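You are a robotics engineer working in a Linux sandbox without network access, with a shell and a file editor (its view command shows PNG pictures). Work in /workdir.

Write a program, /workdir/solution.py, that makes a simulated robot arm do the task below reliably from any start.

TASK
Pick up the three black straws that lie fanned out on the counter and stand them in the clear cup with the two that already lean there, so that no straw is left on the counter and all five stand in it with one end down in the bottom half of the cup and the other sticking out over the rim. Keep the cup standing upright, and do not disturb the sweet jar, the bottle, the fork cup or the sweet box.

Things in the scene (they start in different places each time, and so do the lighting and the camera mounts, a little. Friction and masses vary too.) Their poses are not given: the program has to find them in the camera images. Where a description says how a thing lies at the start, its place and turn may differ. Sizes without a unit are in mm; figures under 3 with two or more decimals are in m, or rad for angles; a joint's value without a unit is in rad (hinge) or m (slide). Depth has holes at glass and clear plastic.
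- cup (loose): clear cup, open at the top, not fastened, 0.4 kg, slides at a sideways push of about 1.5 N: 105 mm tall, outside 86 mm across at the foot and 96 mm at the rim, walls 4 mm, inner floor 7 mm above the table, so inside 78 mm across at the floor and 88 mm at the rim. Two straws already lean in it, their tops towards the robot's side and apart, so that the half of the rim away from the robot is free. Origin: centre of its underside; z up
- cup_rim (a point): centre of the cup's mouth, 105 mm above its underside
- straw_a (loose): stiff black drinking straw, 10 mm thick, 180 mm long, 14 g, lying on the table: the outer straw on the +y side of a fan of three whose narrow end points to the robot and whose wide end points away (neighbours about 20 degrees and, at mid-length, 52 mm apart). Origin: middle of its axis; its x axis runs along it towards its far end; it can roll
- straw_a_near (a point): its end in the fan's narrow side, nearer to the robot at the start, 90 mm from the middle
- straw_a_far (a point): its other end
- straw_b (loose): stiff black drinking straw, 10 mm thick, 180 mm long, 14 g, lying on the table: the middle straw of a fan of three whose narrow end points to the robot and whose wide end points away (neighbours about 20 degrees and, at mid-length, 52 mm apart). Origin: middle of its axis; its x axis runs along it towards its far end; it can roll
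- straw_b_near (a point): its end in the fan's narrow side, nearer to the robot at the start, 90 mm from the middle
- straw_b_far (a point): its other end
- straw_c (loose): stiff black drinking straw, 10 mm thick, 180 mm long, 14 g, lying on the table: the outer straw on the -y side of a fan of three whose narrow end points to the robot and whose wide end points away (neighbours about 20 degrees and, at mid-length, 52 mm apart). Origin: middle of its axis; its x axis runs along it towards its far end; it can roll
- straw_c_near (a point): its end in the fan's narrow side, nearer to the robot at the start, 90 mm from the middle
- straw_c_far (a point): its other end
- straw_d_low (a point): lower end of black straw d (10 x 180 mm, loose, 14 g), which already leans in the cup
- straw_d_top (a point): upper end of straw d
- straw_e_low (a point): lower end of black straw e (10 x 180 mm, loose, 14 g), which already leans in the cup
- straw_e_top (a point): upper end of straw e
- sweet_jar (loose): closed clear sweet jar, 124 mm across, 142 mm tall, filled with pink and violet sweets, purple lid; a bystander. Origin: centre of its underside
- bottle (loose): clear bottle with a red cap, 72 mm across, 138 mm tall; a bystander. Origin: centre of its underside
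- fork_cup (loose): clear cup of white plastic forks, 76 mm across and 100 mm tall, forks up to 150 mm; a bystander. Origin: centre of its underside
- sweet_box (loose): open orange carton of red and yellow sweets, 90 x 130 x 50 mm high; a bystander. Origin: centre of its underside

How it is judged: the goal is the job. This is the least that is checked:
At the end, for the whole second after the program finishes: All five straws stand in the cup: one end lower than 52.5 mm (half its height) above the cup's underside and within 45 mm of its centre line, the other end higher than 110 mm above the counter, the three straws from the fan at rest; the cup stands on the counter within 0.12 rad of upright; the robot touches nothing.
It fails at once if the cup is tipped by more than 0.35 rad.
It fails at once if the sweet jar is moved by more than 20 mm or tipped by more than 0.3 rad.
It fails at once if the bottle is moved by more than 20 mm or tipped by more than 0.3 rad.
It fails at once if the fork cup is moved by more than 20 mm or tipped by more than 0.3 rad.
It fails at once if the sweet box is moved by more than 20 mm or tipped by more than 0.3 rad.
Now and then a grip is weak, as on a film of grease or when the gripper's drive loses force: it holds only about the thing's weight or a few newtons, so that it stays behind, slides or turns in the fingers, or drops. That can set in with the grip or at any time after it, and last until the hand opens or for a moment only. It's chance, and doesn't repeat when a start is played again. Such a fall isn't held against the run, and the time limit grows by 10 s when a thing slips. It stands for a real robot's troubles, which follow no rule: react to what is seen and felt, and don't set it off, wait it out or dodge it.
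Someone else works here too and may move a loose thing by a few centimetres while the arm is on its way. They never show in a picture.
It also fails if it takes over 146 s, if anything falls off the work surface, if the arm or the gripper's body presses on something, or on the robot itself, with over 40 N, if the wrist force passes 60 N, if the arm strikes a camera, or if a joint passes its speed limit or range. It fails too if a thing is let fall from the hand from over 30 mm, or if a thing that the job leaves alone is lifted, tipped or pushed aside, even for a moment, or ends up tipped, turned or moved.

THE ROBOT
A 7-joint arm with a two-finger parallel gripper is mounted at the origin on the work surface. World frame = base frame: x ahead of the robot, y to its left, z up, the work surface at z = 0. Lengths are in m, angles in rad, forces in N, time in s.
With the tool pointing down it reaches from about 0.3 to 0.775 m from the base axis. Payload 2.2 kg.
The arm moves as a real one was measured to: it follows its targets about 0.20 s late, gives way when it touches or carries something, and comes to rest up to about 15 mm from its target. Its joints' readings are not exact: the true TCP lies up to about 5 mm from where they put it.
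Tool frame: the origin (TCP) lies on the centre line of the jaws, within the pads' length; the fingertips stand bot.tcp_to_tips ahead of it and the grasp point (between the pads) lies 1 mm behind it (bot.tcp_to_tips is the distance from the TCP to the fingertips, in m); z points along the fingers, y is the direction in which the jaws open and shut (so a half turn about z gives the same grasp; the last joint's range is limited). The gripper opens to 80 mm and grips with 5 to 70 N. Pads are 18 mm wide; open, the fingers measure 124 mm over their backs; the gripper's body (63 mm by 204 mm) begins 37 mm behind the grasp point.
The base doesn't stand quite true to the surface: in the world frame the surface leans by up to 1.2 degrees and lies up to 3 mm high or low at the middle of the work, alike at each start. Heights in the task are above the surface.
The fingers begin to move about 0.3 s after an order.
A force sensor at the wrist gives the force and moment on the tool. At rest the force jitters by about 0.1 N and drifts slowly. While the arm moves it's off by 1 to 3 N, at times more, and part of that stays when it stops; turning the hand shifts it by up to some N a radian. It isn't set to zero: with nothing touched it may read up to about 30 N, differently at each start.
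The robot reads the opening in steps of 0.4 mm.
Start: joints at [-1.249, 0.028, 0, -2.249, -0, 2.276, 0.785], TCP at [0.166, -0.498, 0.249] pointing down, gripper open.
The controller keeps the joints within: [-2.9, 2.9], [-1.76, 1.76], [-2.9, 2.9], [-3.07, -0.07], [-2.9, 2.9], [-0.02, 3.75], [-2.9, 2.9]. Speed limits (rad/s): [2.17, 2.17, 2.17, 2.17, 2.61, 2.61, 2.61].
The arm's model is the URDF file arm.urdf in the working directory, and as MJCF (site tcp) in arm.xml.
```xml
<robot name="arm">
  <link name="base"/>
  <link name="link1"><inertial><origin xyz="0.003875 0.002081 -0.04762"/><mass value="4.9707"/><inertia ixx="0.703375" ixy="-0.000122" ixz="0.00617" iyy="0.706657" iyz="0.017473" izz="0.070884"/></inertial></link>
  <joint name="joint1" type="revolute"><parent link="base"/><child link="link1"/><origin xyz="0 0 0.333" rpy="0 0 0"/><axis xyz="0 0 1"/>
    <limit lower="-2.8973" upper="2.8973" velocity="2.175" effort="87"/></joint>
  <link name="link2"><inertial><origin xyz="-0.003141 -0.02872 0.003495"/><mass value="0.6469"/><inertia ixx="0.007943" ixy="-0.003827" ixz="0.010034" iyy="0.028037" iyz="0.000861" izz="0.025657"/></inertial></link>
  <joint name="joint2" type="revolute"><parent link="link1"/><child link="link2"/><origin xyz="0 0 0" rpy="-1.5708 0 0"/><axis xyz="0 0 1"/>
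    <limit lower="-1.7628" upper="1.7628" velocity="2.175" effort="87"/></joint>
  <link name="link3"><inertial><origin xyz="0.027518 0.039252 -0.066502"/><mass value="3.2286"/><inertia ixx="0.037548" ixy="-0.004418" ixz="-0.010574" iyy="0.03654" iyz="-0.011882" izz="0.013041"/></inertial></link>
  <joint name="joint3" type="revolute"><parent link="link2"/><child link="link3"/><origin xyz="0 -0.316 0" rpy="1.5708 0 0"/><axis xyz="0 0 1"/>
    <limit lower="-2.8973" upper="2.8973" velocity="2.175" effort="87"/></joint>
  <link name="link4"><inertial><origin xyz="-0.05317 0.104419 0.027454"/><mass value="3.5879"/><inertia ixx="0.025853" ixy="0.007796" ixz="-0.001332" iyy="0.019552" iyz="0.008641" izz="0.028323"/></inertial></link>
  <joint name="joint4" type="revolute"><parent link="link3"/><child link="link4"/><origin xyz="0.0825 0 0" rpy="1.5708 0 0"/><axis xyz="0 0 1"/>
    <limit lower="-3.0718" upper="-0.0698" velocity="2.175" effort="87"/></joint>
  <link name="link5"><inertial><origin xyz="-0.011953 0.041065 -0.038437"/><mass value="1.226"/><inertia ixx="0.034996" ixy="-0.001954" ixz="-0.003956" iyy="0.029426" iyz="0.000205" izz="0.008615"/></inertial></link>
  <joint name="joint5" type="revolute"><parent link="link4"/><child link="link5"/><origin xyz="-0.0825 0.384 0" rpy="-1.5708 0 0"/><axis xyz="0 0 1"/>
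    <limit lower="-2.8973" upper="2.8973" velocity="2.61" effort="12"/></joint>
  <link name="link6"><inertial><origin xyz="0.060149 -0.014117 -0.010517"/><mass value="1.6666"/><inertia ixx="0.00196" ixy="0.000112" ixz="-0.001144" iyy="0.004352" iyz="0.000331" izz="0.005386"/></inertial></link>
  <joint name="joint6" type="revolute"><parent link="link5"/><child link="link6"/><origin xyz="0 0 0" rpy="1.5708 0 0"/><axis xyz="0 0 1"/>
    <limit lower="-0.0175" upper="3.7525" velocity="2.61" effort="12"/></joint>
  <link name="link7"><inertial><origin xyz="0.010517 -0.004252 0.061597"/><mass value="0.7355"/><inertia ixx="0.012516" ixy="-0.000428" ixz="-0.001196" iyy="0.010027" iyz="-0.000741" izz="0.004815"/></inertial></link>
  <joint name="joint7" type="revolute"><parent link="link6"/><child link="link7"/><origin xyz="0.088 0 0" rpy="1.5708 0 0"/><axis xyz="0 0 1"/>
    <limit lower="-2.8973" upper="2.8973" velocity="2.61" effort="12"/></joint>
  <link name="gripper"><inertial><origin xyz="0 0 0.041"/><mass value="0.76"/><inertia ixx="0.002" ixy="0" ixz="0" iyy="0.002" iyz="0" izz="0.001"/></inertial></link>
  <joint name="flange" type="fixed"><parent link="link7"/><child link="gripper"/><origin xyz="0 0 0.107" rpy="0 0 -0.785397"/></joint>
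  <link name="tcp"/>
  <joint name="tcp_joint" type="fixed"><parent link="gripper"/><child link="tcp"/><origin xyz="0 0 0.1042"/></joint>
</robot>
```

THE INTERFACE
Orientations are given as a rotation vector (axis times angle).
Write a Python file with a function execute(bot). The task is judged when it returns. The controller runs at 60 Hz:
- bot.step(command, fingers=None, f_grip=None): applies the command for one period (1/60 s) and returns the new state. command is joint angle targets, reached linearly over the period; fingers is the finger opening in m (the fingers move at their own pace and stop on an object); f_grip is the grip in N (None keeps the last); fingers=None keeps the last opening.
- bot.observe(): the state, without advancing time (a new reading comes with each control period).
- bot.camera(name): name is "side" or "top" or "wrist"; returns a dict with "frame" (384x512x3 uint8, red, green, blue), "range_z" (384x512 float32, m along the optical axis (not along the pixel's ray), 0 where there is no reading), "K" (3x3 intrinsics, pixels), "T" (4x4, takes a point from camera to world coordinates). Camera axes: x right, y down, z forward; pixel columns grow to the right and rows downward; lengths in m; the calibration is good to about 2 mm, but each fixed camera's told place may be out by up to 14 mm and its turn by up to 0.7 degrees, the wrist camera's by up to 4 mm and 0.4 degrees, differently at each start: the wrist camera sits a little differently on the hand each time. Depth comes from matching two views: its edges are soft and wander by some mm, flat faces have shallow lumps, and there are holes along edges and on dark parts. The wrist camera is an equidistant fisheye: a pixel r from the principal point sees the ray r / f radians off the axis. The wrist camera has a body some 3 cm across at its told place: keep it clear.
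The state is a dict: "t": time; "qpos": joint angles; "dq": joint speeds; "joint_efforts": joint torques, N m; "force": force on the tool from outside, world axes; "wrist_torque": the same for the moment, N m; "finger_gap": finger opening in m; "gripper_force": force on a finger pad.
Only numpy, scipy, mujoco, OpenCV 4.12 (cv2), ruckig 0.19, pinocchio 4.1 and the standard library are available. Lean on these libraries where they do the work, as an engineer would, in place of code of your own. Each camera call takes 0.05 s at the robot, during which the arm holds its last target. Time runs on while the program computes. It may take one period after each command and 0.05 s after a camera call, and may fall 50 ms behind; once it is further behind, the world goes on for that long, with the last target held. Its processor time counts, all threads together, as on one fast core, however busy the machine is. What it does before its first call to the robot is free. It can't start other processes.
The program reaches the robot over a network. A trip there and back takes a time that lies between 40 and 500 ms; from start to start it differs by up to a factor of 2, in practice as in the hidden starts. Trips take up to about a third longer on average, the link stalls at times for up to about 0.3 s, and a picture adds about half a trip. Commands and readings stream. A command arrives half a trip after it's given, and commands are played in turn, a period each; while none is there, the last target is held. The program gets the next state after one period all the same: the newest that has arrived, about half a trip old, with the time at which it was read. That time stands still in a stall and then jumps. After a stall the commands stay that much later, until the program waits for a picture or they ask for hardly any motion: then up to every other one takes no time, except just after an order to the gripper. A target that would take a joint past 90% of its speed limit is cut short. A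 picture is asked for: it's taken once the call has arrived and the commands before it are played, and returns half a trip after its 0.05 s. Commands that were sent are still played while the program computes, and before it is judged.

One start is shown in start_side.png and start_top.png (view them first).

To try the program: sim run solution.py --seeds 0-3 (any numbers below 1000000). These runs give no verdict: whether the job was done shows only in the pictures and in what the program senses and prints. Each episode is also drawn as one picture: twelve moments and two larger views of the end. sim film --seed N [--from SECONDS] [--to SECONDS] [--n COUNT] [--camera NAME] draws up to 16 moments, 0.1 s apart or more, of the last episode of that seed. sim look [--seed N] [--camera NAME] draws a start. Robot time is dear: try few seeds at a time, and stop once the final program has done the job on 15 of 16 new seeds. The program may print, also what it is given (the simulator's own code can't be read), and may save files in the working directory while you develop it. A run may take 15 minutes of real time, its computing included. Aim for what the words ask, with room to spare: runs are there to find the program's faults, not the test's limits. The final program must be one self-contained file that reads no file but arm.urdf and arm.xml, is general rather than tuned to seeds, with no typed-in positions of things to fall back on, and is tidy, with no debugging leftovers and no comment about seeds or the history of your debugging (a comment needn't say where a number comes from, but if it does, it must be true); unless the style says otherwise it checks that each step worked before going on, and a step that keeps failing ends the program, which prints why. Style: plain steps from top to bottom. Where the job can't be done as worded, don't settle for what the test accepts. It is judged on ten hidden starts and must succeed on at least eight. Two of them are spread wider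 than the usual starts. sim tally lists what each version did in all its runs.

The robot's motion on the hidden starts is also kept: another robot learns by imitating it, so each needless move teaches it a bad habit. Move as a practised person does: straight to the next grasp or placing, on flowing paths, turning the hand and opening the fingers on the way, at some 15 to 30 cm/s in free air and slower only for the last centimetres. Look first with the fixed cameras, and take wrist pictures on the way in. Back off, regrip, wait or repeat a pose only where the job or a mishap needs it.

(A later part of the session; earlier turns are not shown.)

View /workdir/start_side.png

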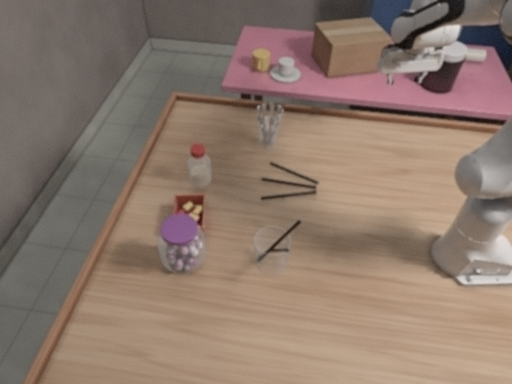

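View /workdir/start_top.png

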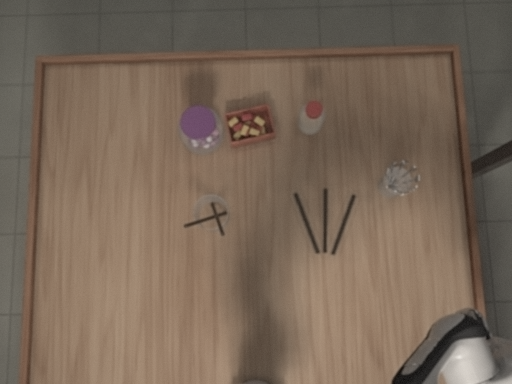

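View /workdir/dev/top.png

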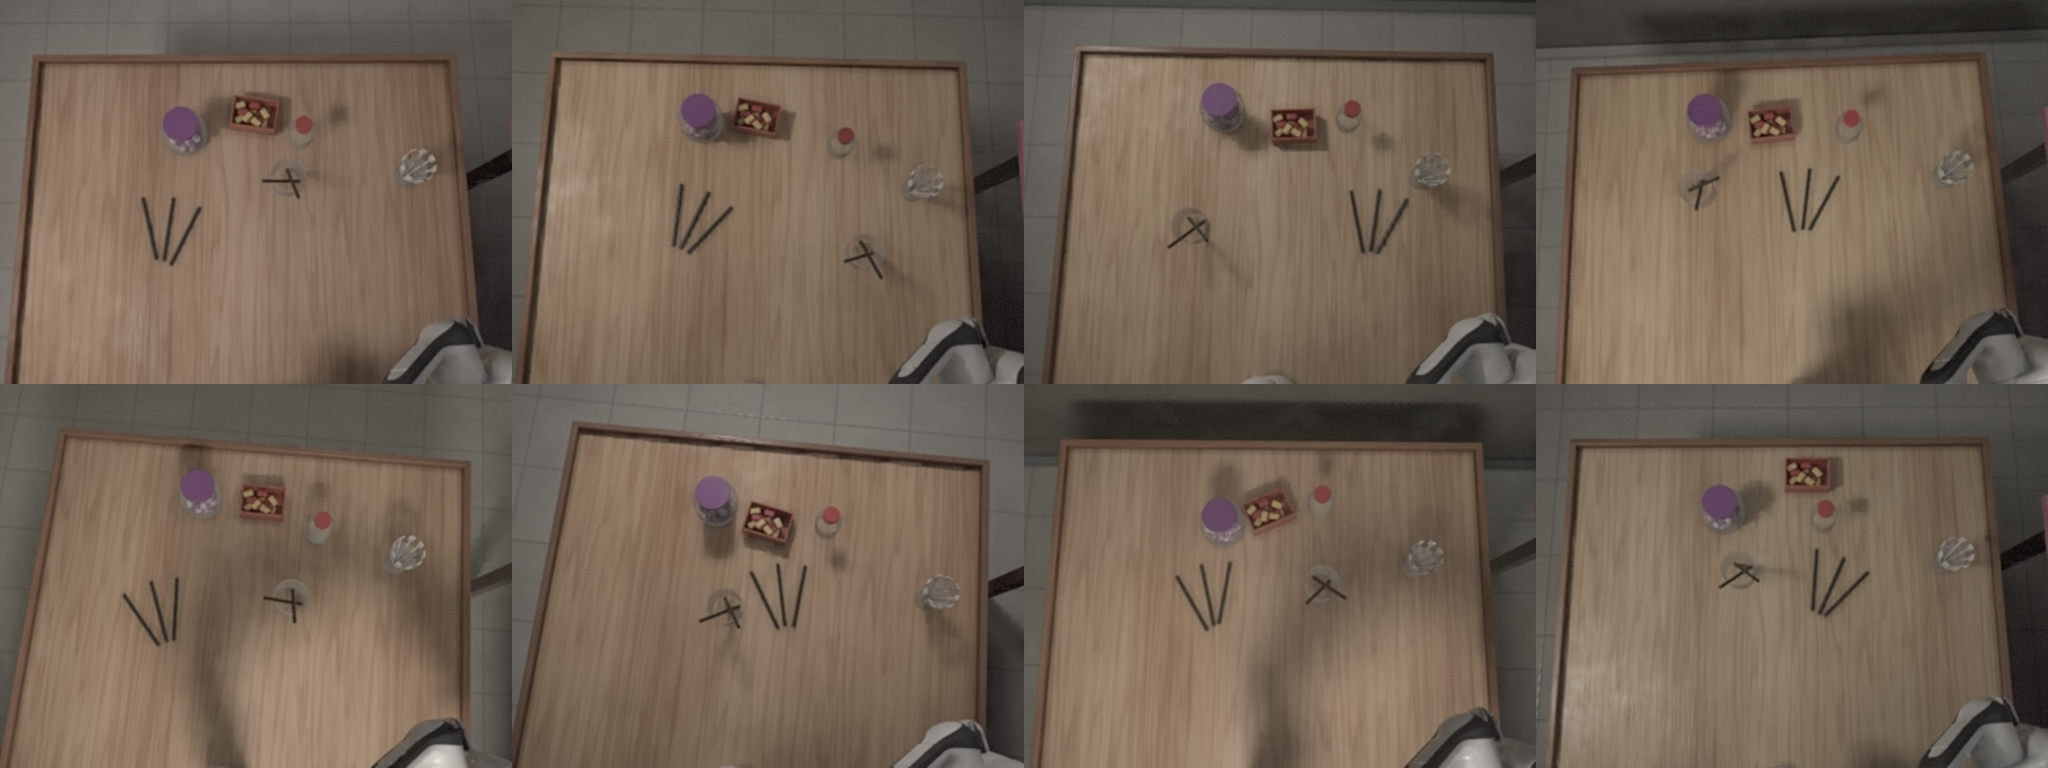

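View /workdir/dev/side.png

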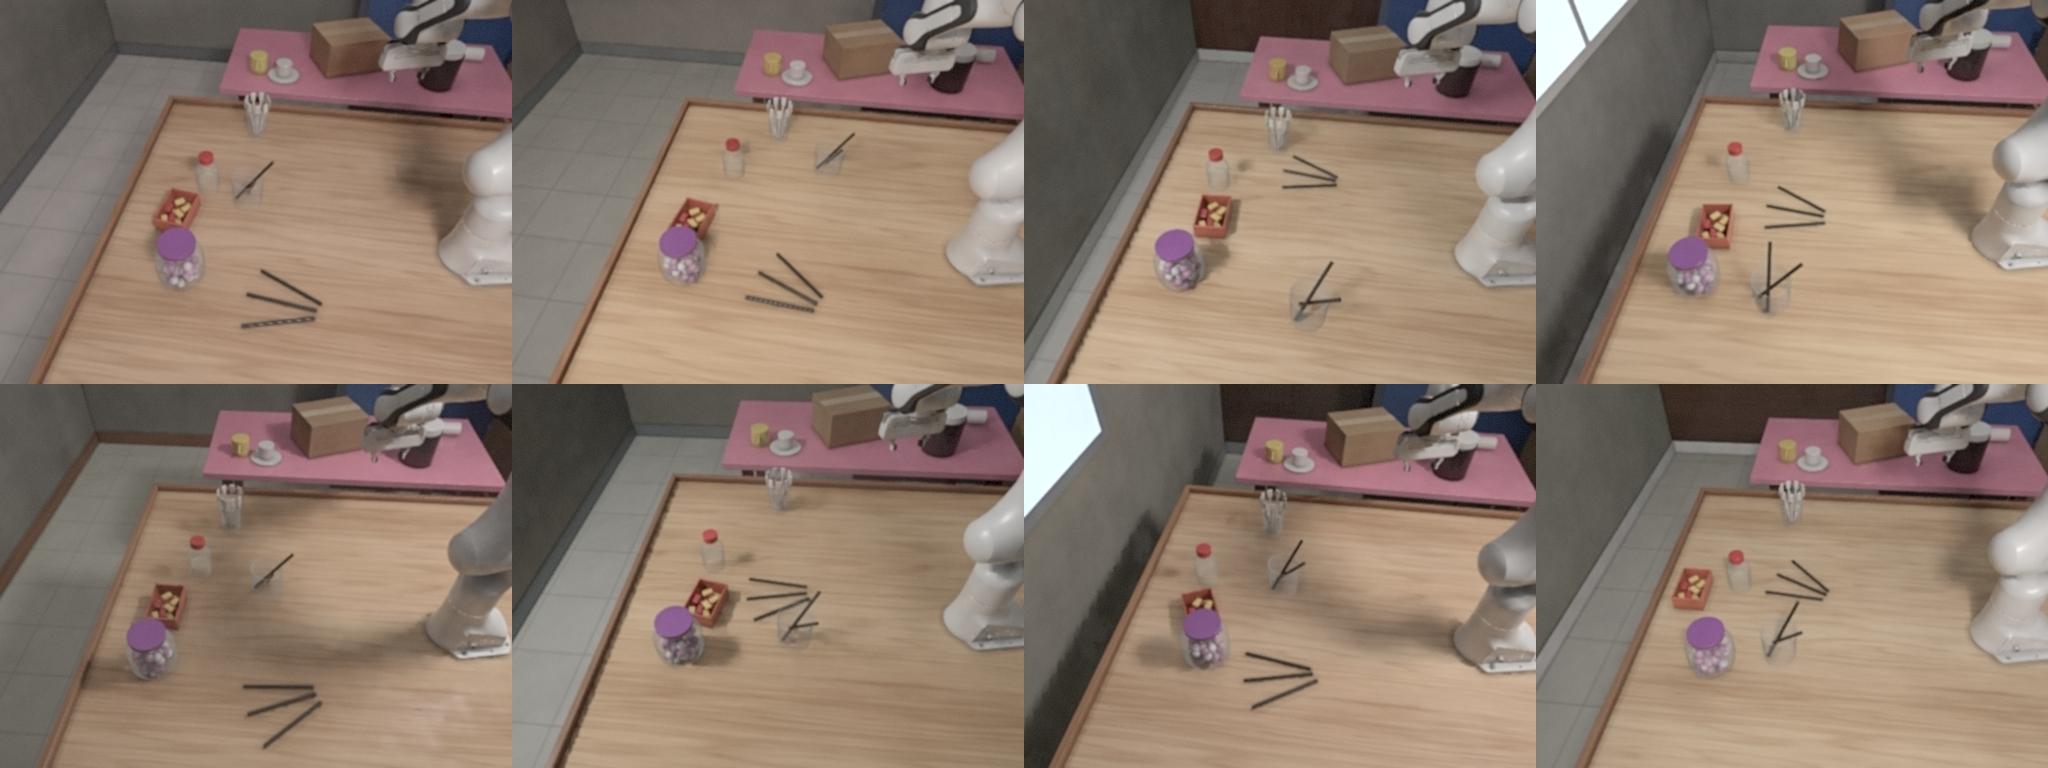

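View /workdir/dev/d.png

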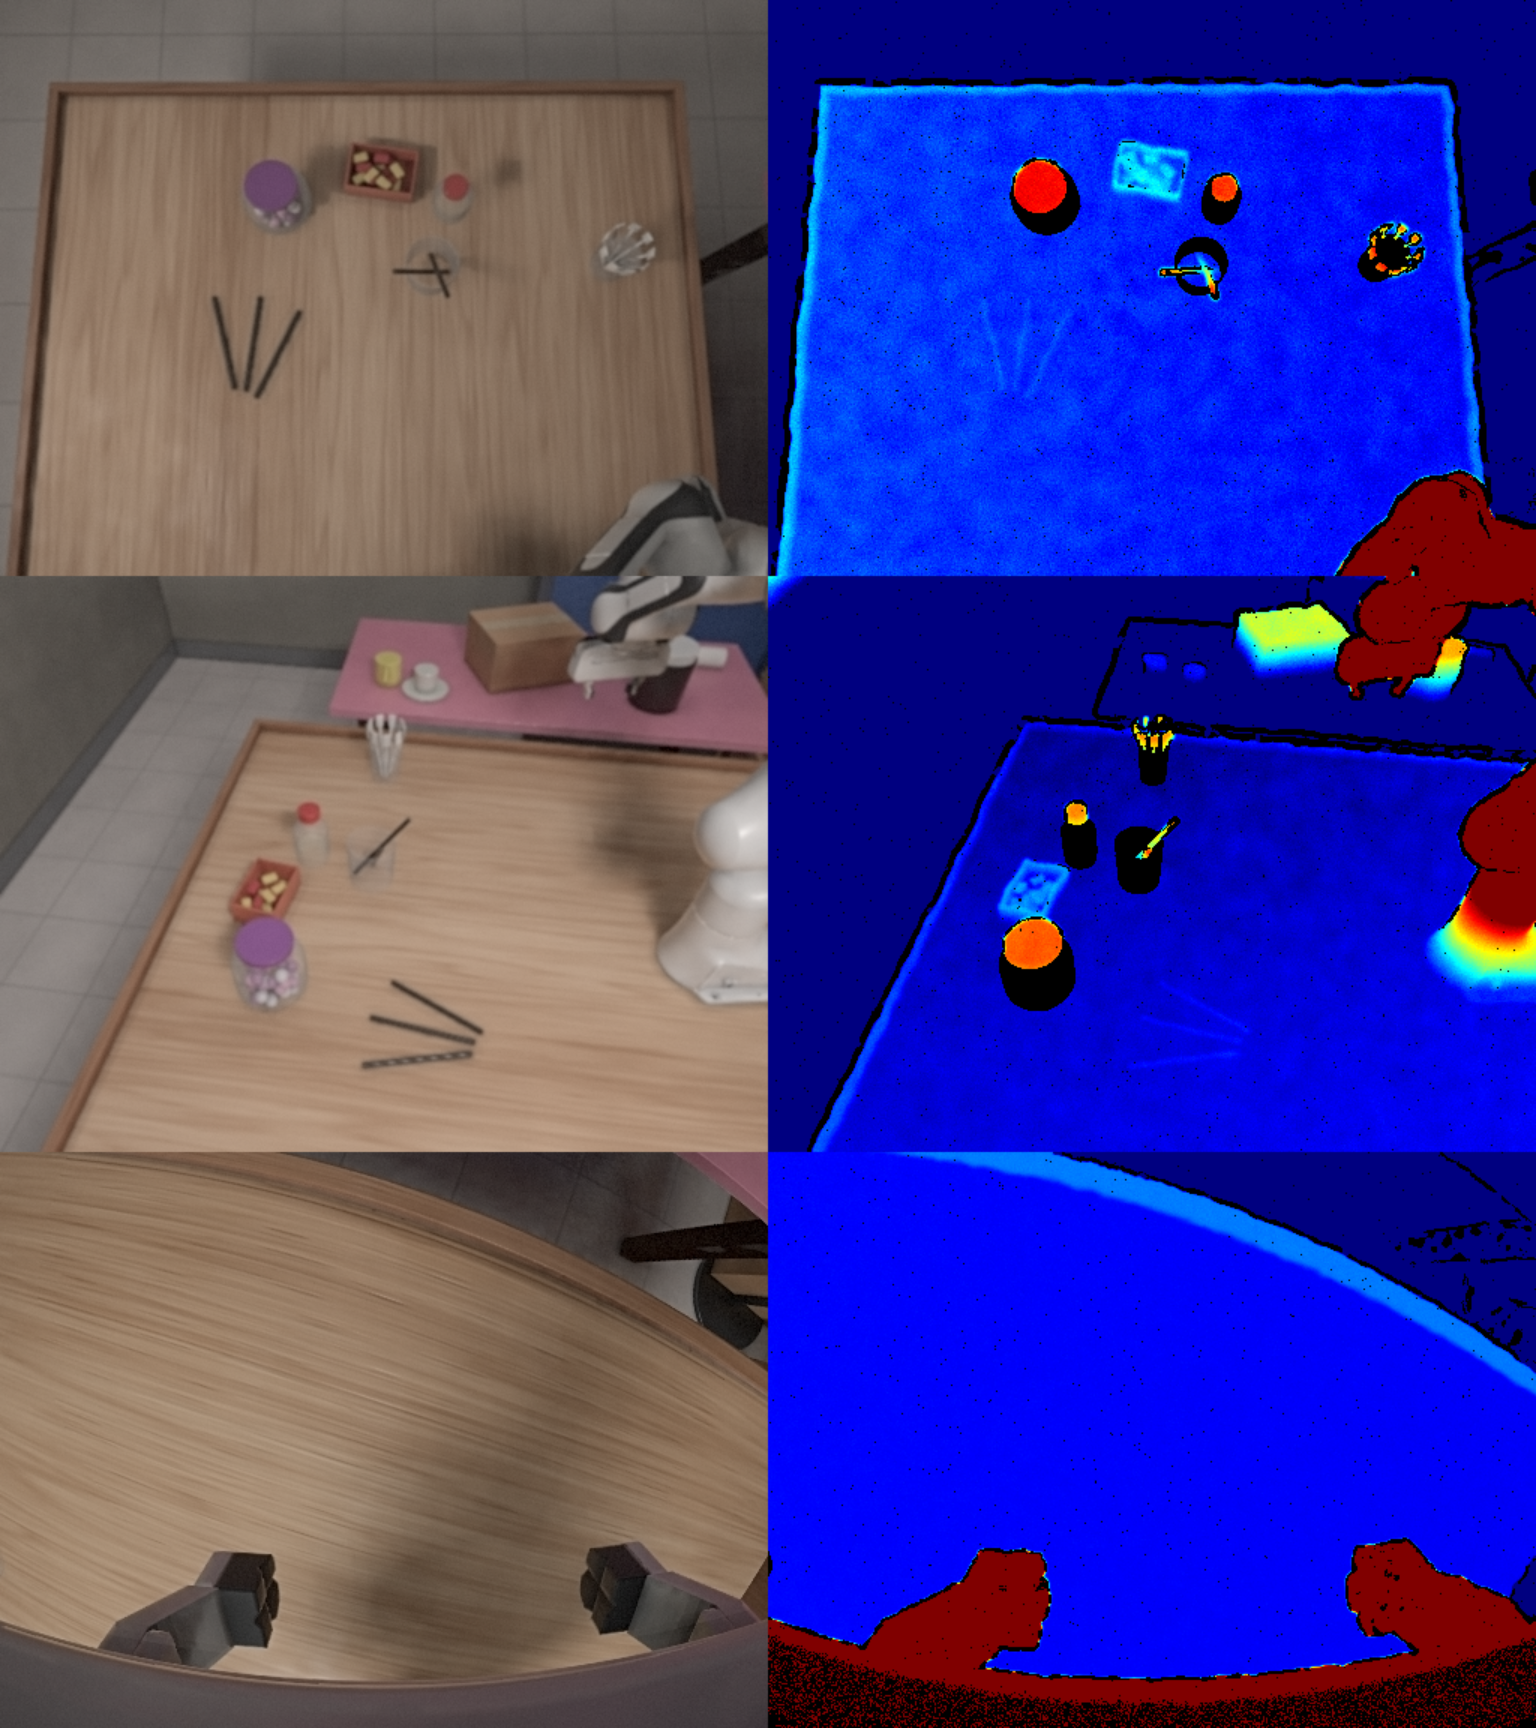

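```bash
cd /workdir; cat > dev/k.py <<'E'
import numpy as np, pinocchio as pin, pickle, glob, time
from scipy.spatial.transform import Rotation as Rot
M=pin.buildModelFromUrdf('arm.urdf');D=M.createData();F=M.getFrameId('tcp')
lo=M.lowerPositionLimit+.1;hi=M.upperPositionLimit-.1
def fk(q):
    pin.framesForwardKinematics(M,D,q);return D.oMf[F].translation.copy(),D.oMf[F].rotation.copy()
def ik(p,R,q):
    q=q.copy()
    for i in range(80):
        J=pin.computeFrameJacobian(M,D,q,F,pin.LOCAL_WORLD_ALIGNED);p0,R0=fk(q)
        e=np.r_[p-p0,pin.log3(R@R0.T)]
        if np.abs(e).max()<1e-4:return q
        d=J.T@np.linalg.solve(J@J.T+1e-3*np.eye(6),e)
        q=np.clip(q+d*min(1,.4/np.abs(d).max()),lo,hi)
def ori(yaw,p): return (Rot.from_euler('z',yaw)*Rot.from_euler('y',-p)*Rot.from_euler('x',np.pi)).as_matrix()
np.set_printoptions(precision=3,suppress=True,linewidth=150)
if __name__=='__main__':
  d=pickle.load(open(sorted(glob.glob('data/g*'))[0],'rb'))
  p,R=fk(d['s']['qpos']);T=d['wrist']['T'];print(p,R.T@(T[:3,3]-p),'\n',R.T@T[:3,:3])
  q0=np.array([0,.3,0,-2.2,0,2.5,.785])
  for r in(.38,.42,.46,.5,.55,.6):
    for pt in (20,25,30,35,40):
        print(r,pt,ik(np.array([r,0,.01]),ori(0,np.radians(pt)),q0))
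  for r in(.42,.5,.6,.7):
    for y in (0,45,90,135,180,-45,-90):
        qq=q0.copy();qq[6]-=np.radians(y)
        print(r,y,ik(np.array([r,0,.16]),ori(np.radians(y),np.radians(-42)),qq),ik(np.array([r,0,.32]),ori(np.radians(y),np.radians(-42)),qq))
  c=d['wrist'];z=c['range_z'];K=c['K']
  v,u=np.mgrid[:384,:512];x=(u-K[0,2])/K[0,0];y=(v-K[1,2])/K[1,1];r=np.hypot(x,y);x=x*np.tan(r)/r;y=y*np.tan(r)/r
  import cv2
  out=[]
  for f in sorted(glob.glob('data/g*'))[:3]:
    d=pickle.load(open(f,'rb'));c=d['wrist'];z=c['range_z'];K=c['K'];T=c['T']
    x=(u-K[0,2])/K[0,0];y=(v-K[1,2])/K[1,1];r=np.hypot(x,y);x=x*np.tan(r)/r;y=y*np.tan(r)/r
    P=(np.stack([x*z,y*z,z],-1)@T[:3,:3].T+T[:3,3]-p)@R
    P=P[(z>0)&(z<.16)]
    im=np.full((500,1600,3),255,'u1')
    for k in range(-80,81,10):
        cv2.line(im,(400+k*5,0),(400+k*5,500),(220,220,220) if k else (0,0,255));cv2.line(im,(1200+k*5,0),(1200+k*5,500),(220,220,220) if k else (0,0,255));cv2.line(im,(0,300+k*5),(1600,300+k*5),(220,220,220) if k else (0,0,255))
    for a in P*5000:
        cv2.circle(im,(int(400+a[1]),int(300+a[2])),0,(0,0,0));cv2.circle(im,(int(1200+a[1]),int(300+a[0])),0,(0,0,0))
    out.append(im)
  cv2.imwrite('dev/d.png',np.vstack(out))
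E
python dev/k.py
```

View /workdir/dev/d.png

```text
[ 0.166 -0.498  0.249] [ 0.065 -0.009 -0.084] 
 [[ 0.    -0.952 -0.305]
 [ 1.     0.001 -0.001]
 [ 0.001 -0.305  0.952]]
0.38 20 None
0.38 25 None
0.38 30 None
0.38 35 None
0.38 40 None
0.42 20 [-0.     0.507  0.    -2.745  0.     3.602  0.785]
0.42 25 None
0.42 30 None
0.42 35 None
0.42 40 None
0.46 20 [-0.     0.529  0.    -2.634  0.     3.512  0.785]
0.46 25 None
0.46 30 None
0.46 35 None
0.46 40 None
0.5 20 [-0.     0.562  0.    -2.516  0.     3.427  0.785]
0.5 25 [-0.     0.598  0.    -2.537  0.     3.572  0.785]
0.5 30 None
0.5 35 None
0.5 40 None
0.55 20 [-0.     0.616  0.    -2.359  0.     3.324  0.785]
0.55 25 [-0.     0.643  0.    -2.385  0.     3.464  0.785]
0.55 30 [-0.     0.679  0.    -2.402  0.     3.605  0.785]
0.55 35 None
0.55 40 None
0.6 20 [ 0.     0.681 -0.    -2.19   0.     3.221  0.785]
0.6 25 [-0.     0.702  0.    -2.221  0.     3.359  0.785]
0.6 30 [-0.     0.73   0.    -2.243  0.     3.496  0.785]
0.6 35 [-0.     0.765  0.    -2.255  0.     3.631  0.785]
0.6 40 None
0.42 0 [ 0.     0.322 -0.    -2.089  0.     1.678  0.785] [ 0.     0.11  -0.    -1.936 -0.     1.313  0.785]
0.42 45 [ 0.261  0.245 -0.089 -2.223 -0.389  1.818  0.392] [ 0.232  0.005 -0.035 -2.088 -0.383  1.459  0.28 ]
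0.42 90 [ 0.396  0.06  -0.155 -2.518 -0.876  2.151  0.113] [ 0.323 -0.257 -0.031 -2.427 -0.733  1.831 -0.17 ]
0.42 135 [ 0.275 -0.097 -0.199 -2.737 -1.63   2.591 -0.014] [ 0.058 -0.547  0.07  -2.766 -0.95   2.483 -0.745]
0.42 180 None None
0.42 -45 [-0.261  0.245  0.089 -2.223  0.389  1.818  1.179] [-0.231  0.005  0.035 -2.088  0.383  1.459  1.291]
0.42 -90 [-0.396  0.06   0.155 -2.518  0.876  2.151  1.457] [-0.323 -0.257  0.031 -2.427  0.733  1.831  1.741]
0.5 0 [ 0.     0.53  -0.    -1.751  0.     1.549  0.785] [ 0.     0.359 -0.    -1.587  0.     1.213  0.785]
0.5 45 [ 0.247  0.44  -0.098 -1.922 -0.375  1.728  0.326] [ 0.223  0.238 -0.054 -1.786 -0.391  1.406  0.227]
0.5 90 [ 0.413  0.245 -0.21  -2.27  -0.824  2.146  0.013] [ 0.341 -0.03  -0.096 -2.184 -0.744  1.847 -0.214]
0.5 135 [ 0.482  0.104 -0.428 -2.502 -1.539  2.656 -0.102] [ 0.121 -0.275 -0.022 -2.525 -1.036  2.489 -0.692]
0.5 180 None [-0.    -0.307  0.    -2.75   0.     3.176 -2.356]
0.5 -45 [-0.247  0.44   0.098 -1.922  0.375  1.728  1.244] [-0.223  0.238  0.053 -1.786  0.391  1.406  1.344]
0.5 -90 [-0.413  0.245  0.209 -2.27   0.824  2.146  1.558] [-0.341 -0.03   0.096 -2.184  0.744  1.847  1.785]
0.6 0 [ 0.     0.874 -0.    -1.158  0.     1.298  0.785] [ 0.     0.809 -0.    -0.86   0.     0.936  0.785]
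0.6 45 [ 0.223  0.726 -0.105 -1.446 -0.355  1.561  0.231] [ 0.214  0.579 -0.08  -1.279 -0.394  1.264  0.129]
0.6 90 [ 0.397  0.483 -0.237 -1.918 -0.727  2.104 -0.135] [ 0.336  0.252 -0.141 -1.83  -0.709  1.831 -0.311]
0.6 135 [ 0.624  0.375 -0.61  -2.214 -1.241  2.788 -0.335] [ 0.252  0.013 -0.172 -2.213 -1.     2.493 -0.744]
0.6 180 [-0.     0.378  0.    -2.441  0.     3.552 -2.356] [-0.    -0.018  0.    -2.434  0.     3.149 -2.356]
0.6 -45 [-0.223  0.726  0.105 -1.446  0.355  1.561  1.339] [-0.214  0.579  0.08  -1.279  0.394  1.264  1.441]
0.6 -90 [-0.397  0.483  0.237 -1.918  0.727  2.104  1.706] [-0.336  0.252  0.141 -1.83   0.709  1.831  1.882]
0.7 0 None None
0.7 45 None None
0.7 90 [ 0.34   0.76  -0.228 -1.466 -0.627  1.992 -0.295] [ 0.31   0.576 -0.17  -1.361 -0.641  1.748 -0.447]
0.7 135 [ 0.513  0.605 -0.53  -1.895 -0.878  2.787 -0.655] [ 0.303  0.296 -0.251 -1.865 -0.832  2.493 -0.896]
0.7 180 [-0.     0.561  0.    -2.085  0.     3.379 -2.356] [ 0.     0.244 -0.    -2.078  0.     3.055 -2.356]
0.7 -45 None None
0.7 -90 [-0.339  0.76   0.228 -1.466  0.627  1.992  1.865] [-0.31   0.576  0.17  -1.361  0.641  1.748  2.018]
```

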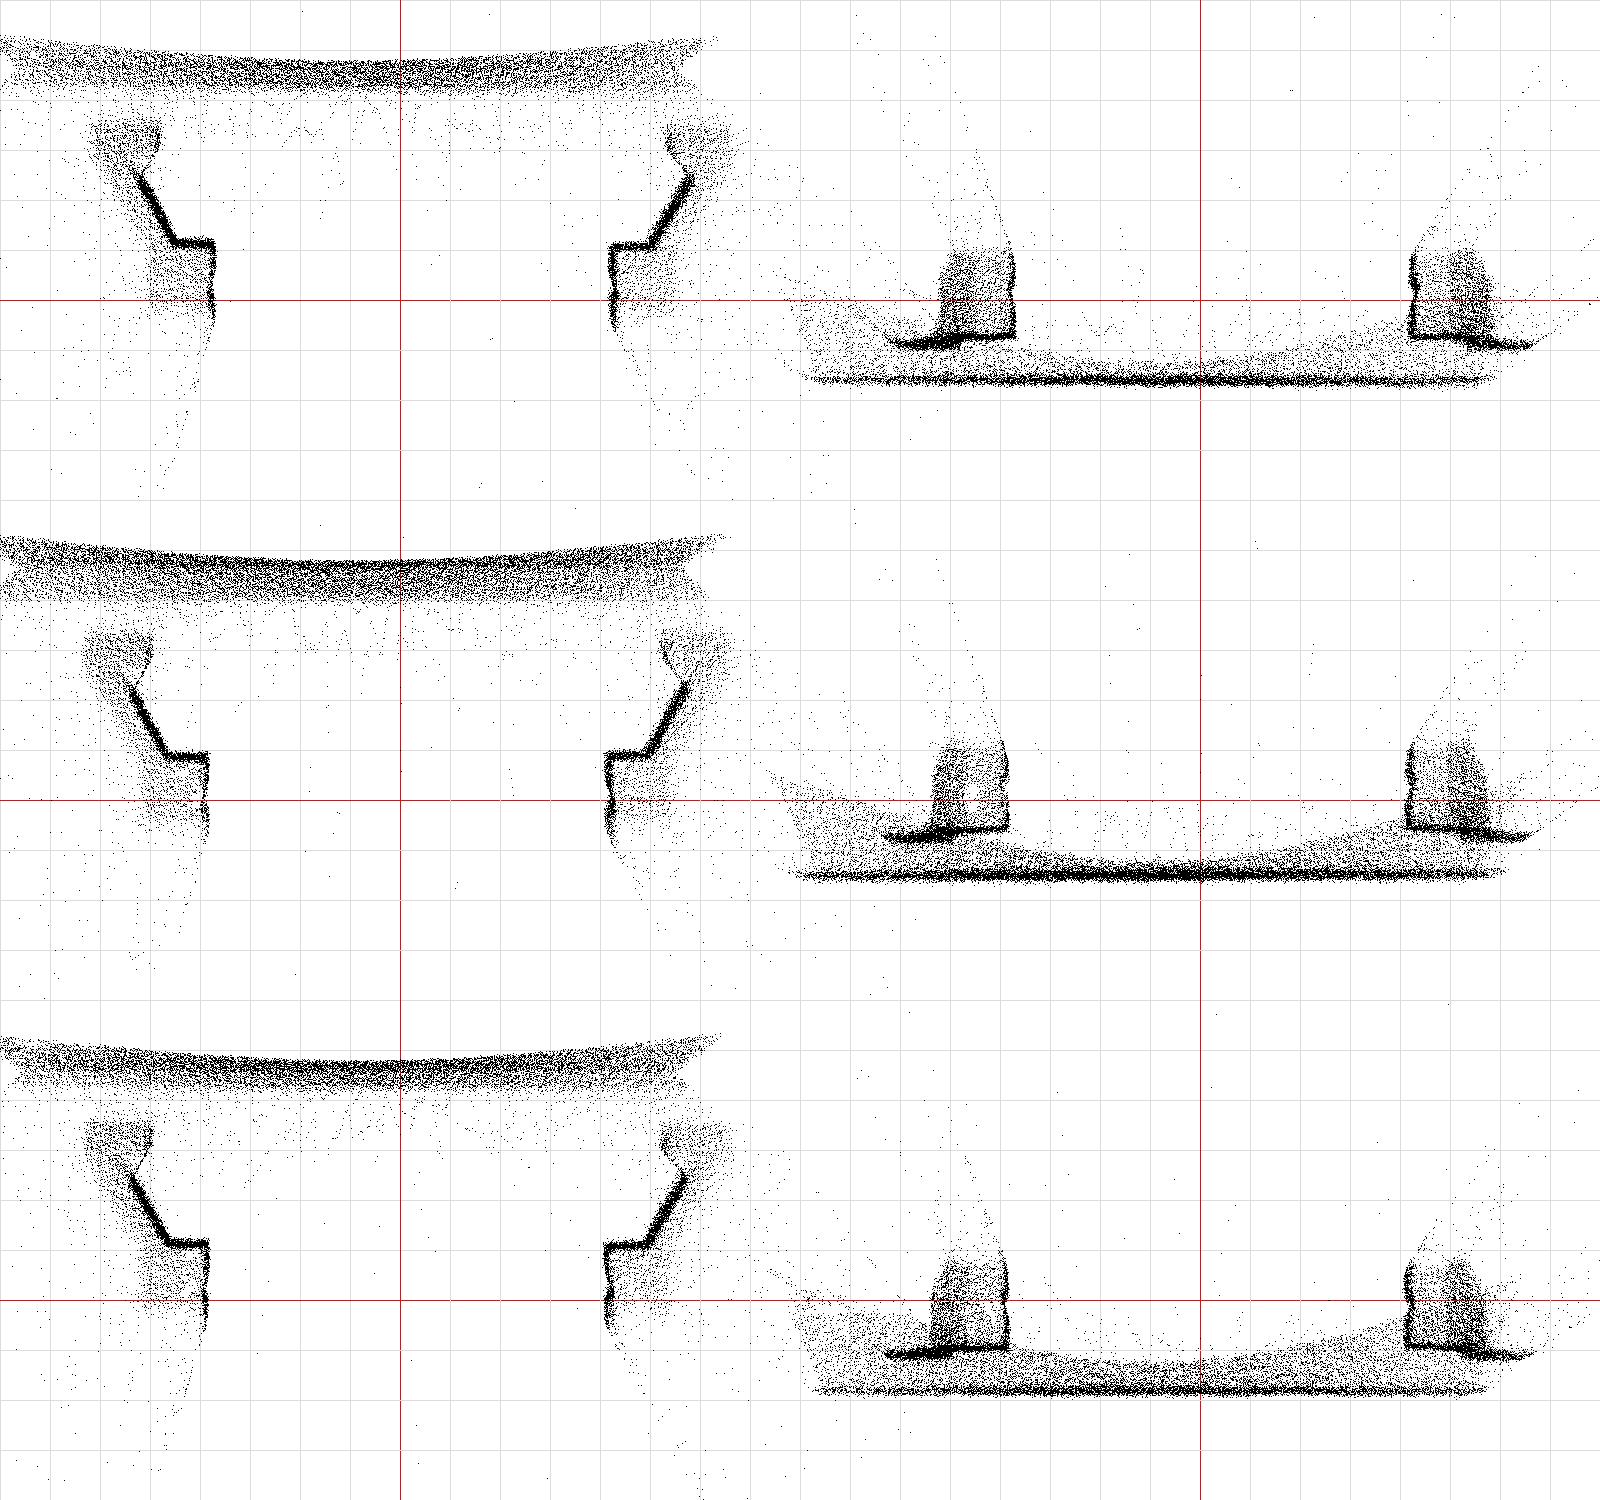

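```bash
cd /workdir; cat > dev/p.py <<'E'
import numpy as np, cv2
STRAW_LEN,STRAW_R=.18,.005
CUP_H,CUP_FLOOR=.105,.007
UP=np.array([0,0,1.])
def unit(v): return v/np.linalg.norm(v,axis=-1,keepdims=True)
class View:
    def __init__(s,shot,fisheye):
        s.fisheye=fisheye;s.K=shot['K'];s.R=shot['T'][:3,:3];s.eye=shot['T'][:3,3]
        z=shot['range_z'];s.valid=z>0
        v,u=np.indices(z.shape,dtype='f4');x=(u-s.K[0,2])/s.K[0,0];y=(v-s.K[1,2])/s.K[1,1]
        if fisheye:
            r=np.hypot(x,y)+1e-9;k=np.tan(r)/r;x=x*k;y=y*k
        s.rays=np.dstack([x,y,np.ones_like(x)])@s.R.T
        s.pts=s.eye+s.rays*z[...,None]
        P=s.pts[::6,::6][s.valid[::6,::6]];P=P[np.abs(P[:,2])<.06]
        c=np.array([0,0,np.median(P[:,2])]);A=np.c_[P[:,:2],np.ones(len(P))]
        for tol in(.025,.012,.006,.004):
            m=np.abs(A@c-P[:,2])<tol;c=np.linalg.lstsq(A[m],P[m,2],rcond=None)[0]
        s.plane=c;s.h=s.height(s.pts)
        g=shot['frame'].max(2);k=31 if fisheye else 11
        s.shade=g/np.maximum(cv2.morphologyEx(cv2.blur(g,(3,3)),cv2.MORPH_CLOSE,np.ones((k,k),'u1')),1)
        s.frame=shot['frame']
    def height(s,p): return p[...,2]-p[...,:2]@s.plane[:2]-s.plane[2]
E
cat > dev/v.py <<'E'
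import pickle,glob,cv2,numpy as np,sys
sys.path.insert(0,'dev');from p import *
fs=sorted(glob.glob('data/g*.pkl'))
rows=[]
for f in fs:
    d=pickle.load(open(f,'rb'))
    V=[View(d[c],c=='wrist') for c in('top','side','wrist')]
    print([v.plane.round(4) for v in V])
    v=V[0];im=np.dstack([np.clip(v.shade*255,0,255).astype('u1')]*3);im[~v.valid]=im[~v.valid]*[1,.6,.6];im[v.shade<.6]=(0,0,255);im[v.shade<.45]=(0,255,0)
    rows.append(cv2.resize(im[40:300],None,fx=2,fy=2,interpolation=cv2.INTER_NEAREST))
cv2.imwrite('dev/d.png',np.vstack([np.hstack(rows[i:i+2]) for i in (0,2,4,6)]))
E
python dev/v.py
```

View /workdir/dev/d.png

```text
[array([0.0001, 0.0113, 0.0017]), array([-0.0075,  0.0145, -0.0116]), array([ 0.0021,  0.0006, -0.0054])]
[array([0.0073, 0.0113, 0.0013]), array([ 0.0116,  0.0138, -0.019 ]), array([-0.0057, -0.0034, -0.0103])]
[array([ 0.0002,  0.0016, -0.0027]), array([ 0.0048, -0.0017, -0.001 ]), array([-0.0003,  0.0004, -0.0064])]
[array([-0.001 ,  0.0197, -0.0099]), array([-0.0029,  0.0073, -0.0063]), array([-0.0017, -0.    , -0.0076])]
[array([-0.0014,  0.0095, -0.012 ]), array([-0.0036,  0.0153, -0.0133]), array([-0.0019, -0.0001, -0.0112])]
[array([ 0.0106,  0.0082, -0.0138]), array([ 0.0021,  0.0098, -0.0034]), array([-0.0051,  0.001 , -0.0077])]
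[array([0.0049, 0.0005, 0.0008]), array([ 0.011 ,  0.0072, -0.0042]), array([-0.0011,  0.0004, -0.0063])]
[array([ 0.0022,  0.0098, -0.009 ]), array([ 0.0046,  0.0159, -0.0075]), array([-0.0032, -0.0025, -0.0125])]
```

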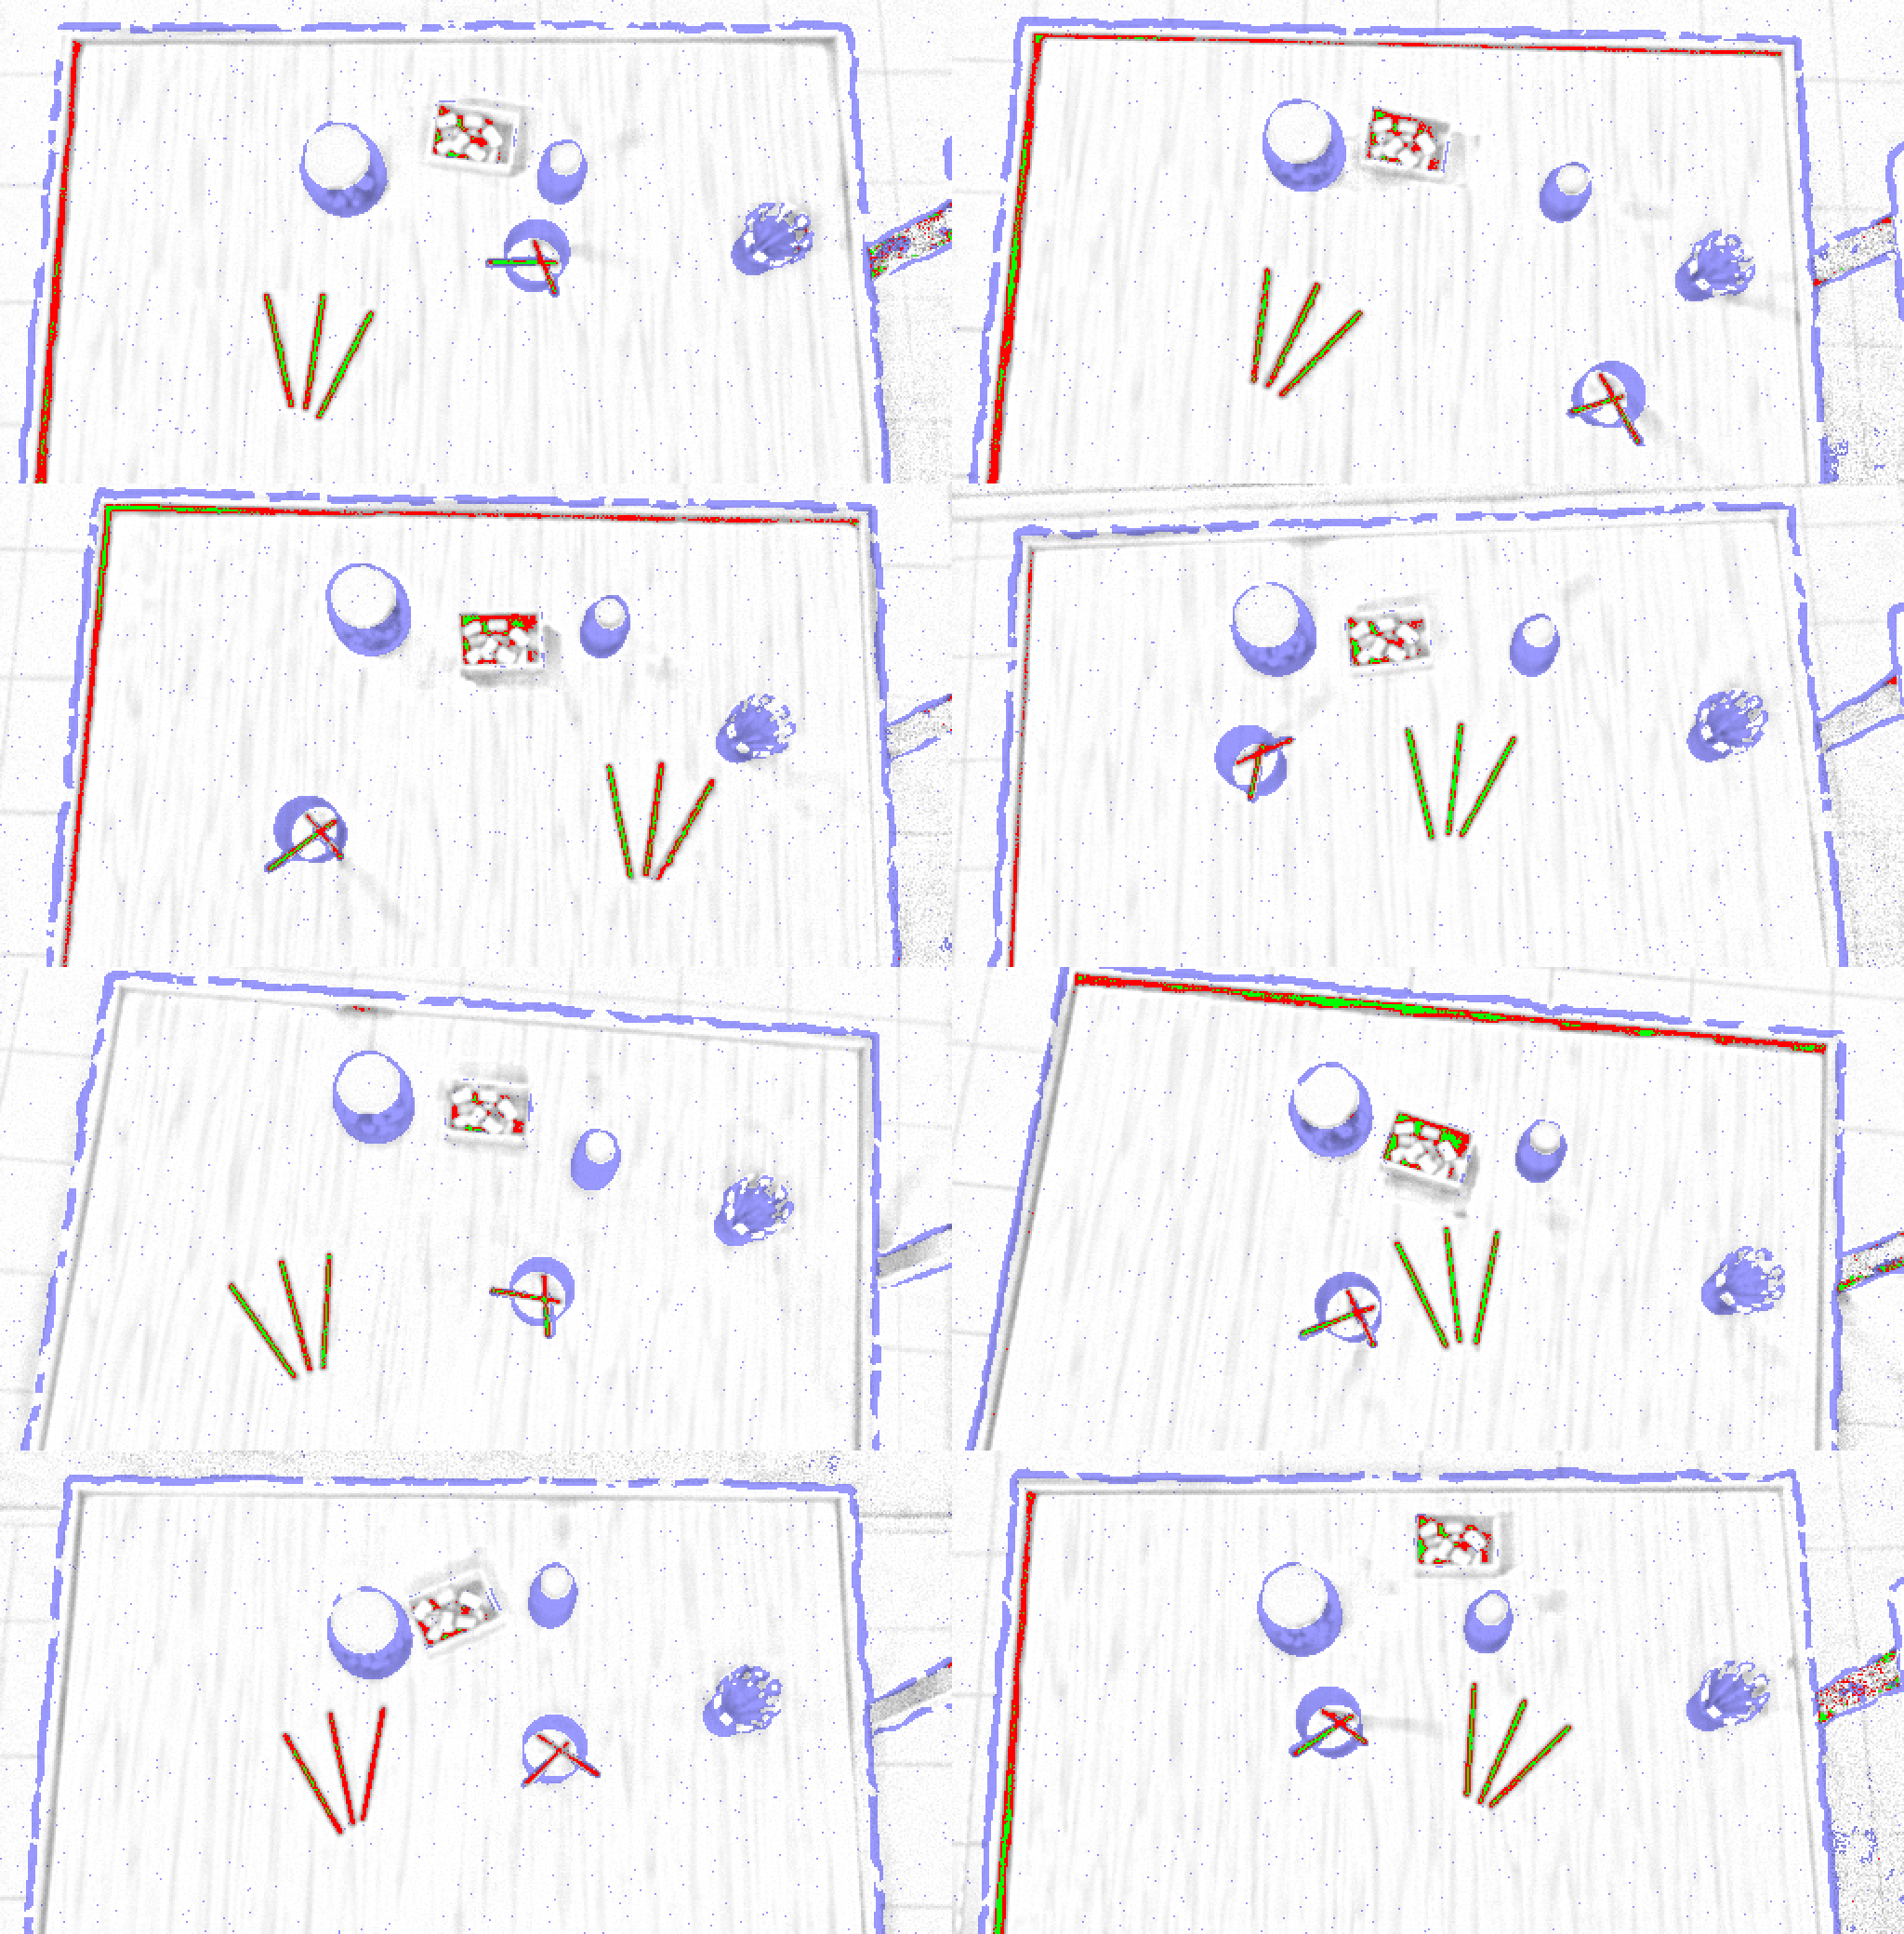

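```bash
cd /workdir; cat > dev/exp.py <<'E'
import sys; sys.path.insert(0,'dev')
from k import *; from p import *
def execute(bot):
    log=[];shots=[]
    s=bot.observe();q=s['qpos'].copy()
    top=bot.camera('top');v=View(top,False)
    m=(v.shade<.6)&v.valid&(v.h>.06)&(v.h<.18)&(v.pts[...,0]>.3)
    cup=np.median(v.pts[m],0)
    m=((v.shade<.6)&(np.abs(v.h)<.012)&(np.abs(v.pts[...,1])<.42)&(v.pts[...,0]<.75)&(v.pts[...,0]>.3)&(np.linalg.norm(v.pts[...,:2]-cup[:2],axis=-1)>.08))
    P=v.pts[m];c=np.median(P,0);print(cup,c)
    def go(qs,Ts,f=None,rest=1.2):
        nonlocal q
        tr=[q[None]]
        for a,T in zip(qs,Ts):
            tr.append(np.linspace(q,a,int(T*60)+1)[1:]);q=a
        tr=np.vstack(tr);w=np.hanning(31);w/=w.sum()
        tr=np.vstack([[tr[0]]*30,tr,[tr[-1]]*(30+int(rest*60))])
        tr=np.array([np.convolve(tr[:,j],w,'valid') for j in range(7)]).T
        for a in tr:
            s=bot.step(a,f);log.append((a,s))
        print((fk(s['qpos'])[0]-fk(q)[0])*1000,(s['qpos']-q)*1000)
    def snap(): shots.append((bot.camera('wrist'),bot.observe()))
    q0=np.array([0,.5,0,-2,0,2.3,-2.3])
    g=np.array([c[0]+.07,c[1],0]);R=ori(np.pi+.2,np.radians(25))
    a=ik(g+[0,0,.24],R,q0);b=ik(g+[0,0,.11],R,a)
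    go([a,b],[3,.6],.036);snap()
    c2=ik(g+[0,0,.04],R,b);go([c2],[.8]);snap()
    go([ik(g+[0,.005,.04],R,c2)],[.1])
    go([ik(g+[0,-.005,.04],R,c2)],[.1])
    go([ik(g+[0.005,0,.035],R,c2)],[.1])
    u=np.radians(135);R2=ori(u,np.radians(-15));side=np.array([-np.sin(u),np.cos(u),0])
    l=ik(np.r_[cup[:2],.30]+.07*side,R2,np.array([0,0,0,-2,-.5,2.3,-1.5]))
    go([a,l],[.8,2],.01);snap()
    R3=ori(u,np.radians(-45));d=np.array([np.cos(u),np.sin(u),0])
    l2=ik(np.r_[cup[:2],.34]-.09*d,R3,l);l3=ik(np.r_[cup[:2],.23]-.04*d,R3,l2)
    go([l2,l3],[.9,1.2]);snap()
    go([ik(np.r_[cup[:2],.27]+.06*d,R3,l3)],[.6],.03);snap()
    go([a,b],[2,.6])
    pickle.dump((log,shots,top),open('data/e%d.pkl'%(time.time_ns()//1000000),'wb'))
E
sim run dev/exp.py --seeds 0-1; ls data pics
```

```text
seed 0: ran (33.98 s, 0.06 s of it while the program computed)
  peaks (forces smoothed over 0.04 s; joint_speed as a share of its limit): {'wrist_N': 2.05, 'joint_speed': 0.38}
  printed:
    [ 0.611 -0.133  0.101] [0.494 0.212 0.009]
    [-2.558  3.547 -3.208] [  2.206  12.039  -1.337  10.83   20.765 -13.074  10.485]
    [-5.31   2.205  0.711] [-4.913 -4.13   4.939 -7.657 21.812 -9.428  9.068]
    [-6.129 -0.274  0.742] [ -6.074  -8.813   2.822 -15.982  20.709  -5.954   2.795]
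    [-4.086  3.5    0.263] [  3.693   0.493  -2.009   0.849  22.689 -12.58    9.435]
    [-6.546 -0.737  2.518] [ -2.26  -15.962  -2.173 -23.152  23.335  -3.206   5.274]
    [ 5.332 -0.684 -4.672] [  2.322  28.103  -3.7    30.006  33.049 -20.628 -29.044]
    [ 1.614 -0.2   -0.855] [-10.479   3.934  16.75    5.738  33.7   -17.309 -29.269]
    [ 6.736  1.363 -5.599] [ -2.066  29.023  -1.696  19.741  32.702  22.212 -24.45 ]
    [-1.549 -0.196 -3.571] [ -1.376  11.612   6.05    9.256 -13.56  -12.512  17.976]
seed 1: ran (34.08 s, 0.08 s of it while the program computed)
  peaks (forces smoothed over 0.04 s; joint_speed as a share of its limit): {'wrist_N': 1.77, 'joint_speed': 0.43}
  printed:
    [0.607 0.242 0.102] [ 0.566 -0.044 -0.005]
    [-1.657  5.571 -3.855] [  4.128  11.914  -1.981  11.041  22.307 -14.27    9.511]
    [-4.841  5.814  0.029] [  4.529  -5.74   -2.045 -10.296  23.517  -9.687   0.532]
    [-4.823  1.221  0.023] [-0.163 -5.179 -4.283 -9.387 22.302 -9.393 -5.905]
    [-5.027  5.522  0.083] [  4.614  -6.409  -2.592 -11.401  23.26   -9.436   7.055]
    [-6.585  1.589  1.687] [  0.529 -17.414  -4.547 -27.5    21.505  -0.177   1.208]
    [ 3.498  4.659 -4.143] [  3.752  27.481  -1.792  31.25   28.325 -20.639 -24.316]
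    [-0.548  0.044 -1.003] [ -9.655   6.435  12.349  12.406  29.407 -16.512 -24.386]
    [ 7.907  5.653 -4.439] [  1.789  26.217  -2.199  22.865 -21.397  13.003  -4.73 ]
    [-1.559 -1.584 -3.547] [ -1.862  12.138   6.042  10.739 -20.561 -14.081   8.277]
seed 0 drawn, picture: /workdir/pics/film_11_0.png
seed 1 drawn, picture: /workdir/pics/film_11_1.png
2 run
data:
e1799217551712.pkl
e1799217552931.pkl
g1799217042751.pkl
g1799217045340.pkl
g1799217045511.pkl
g1799217045620.pkl
g1799217054940.pkl
g1799217057142.pkl
g1799217057252.pkl
g1799217057342.pkl

pics:
film_11_0.png
film_11_1.png
```

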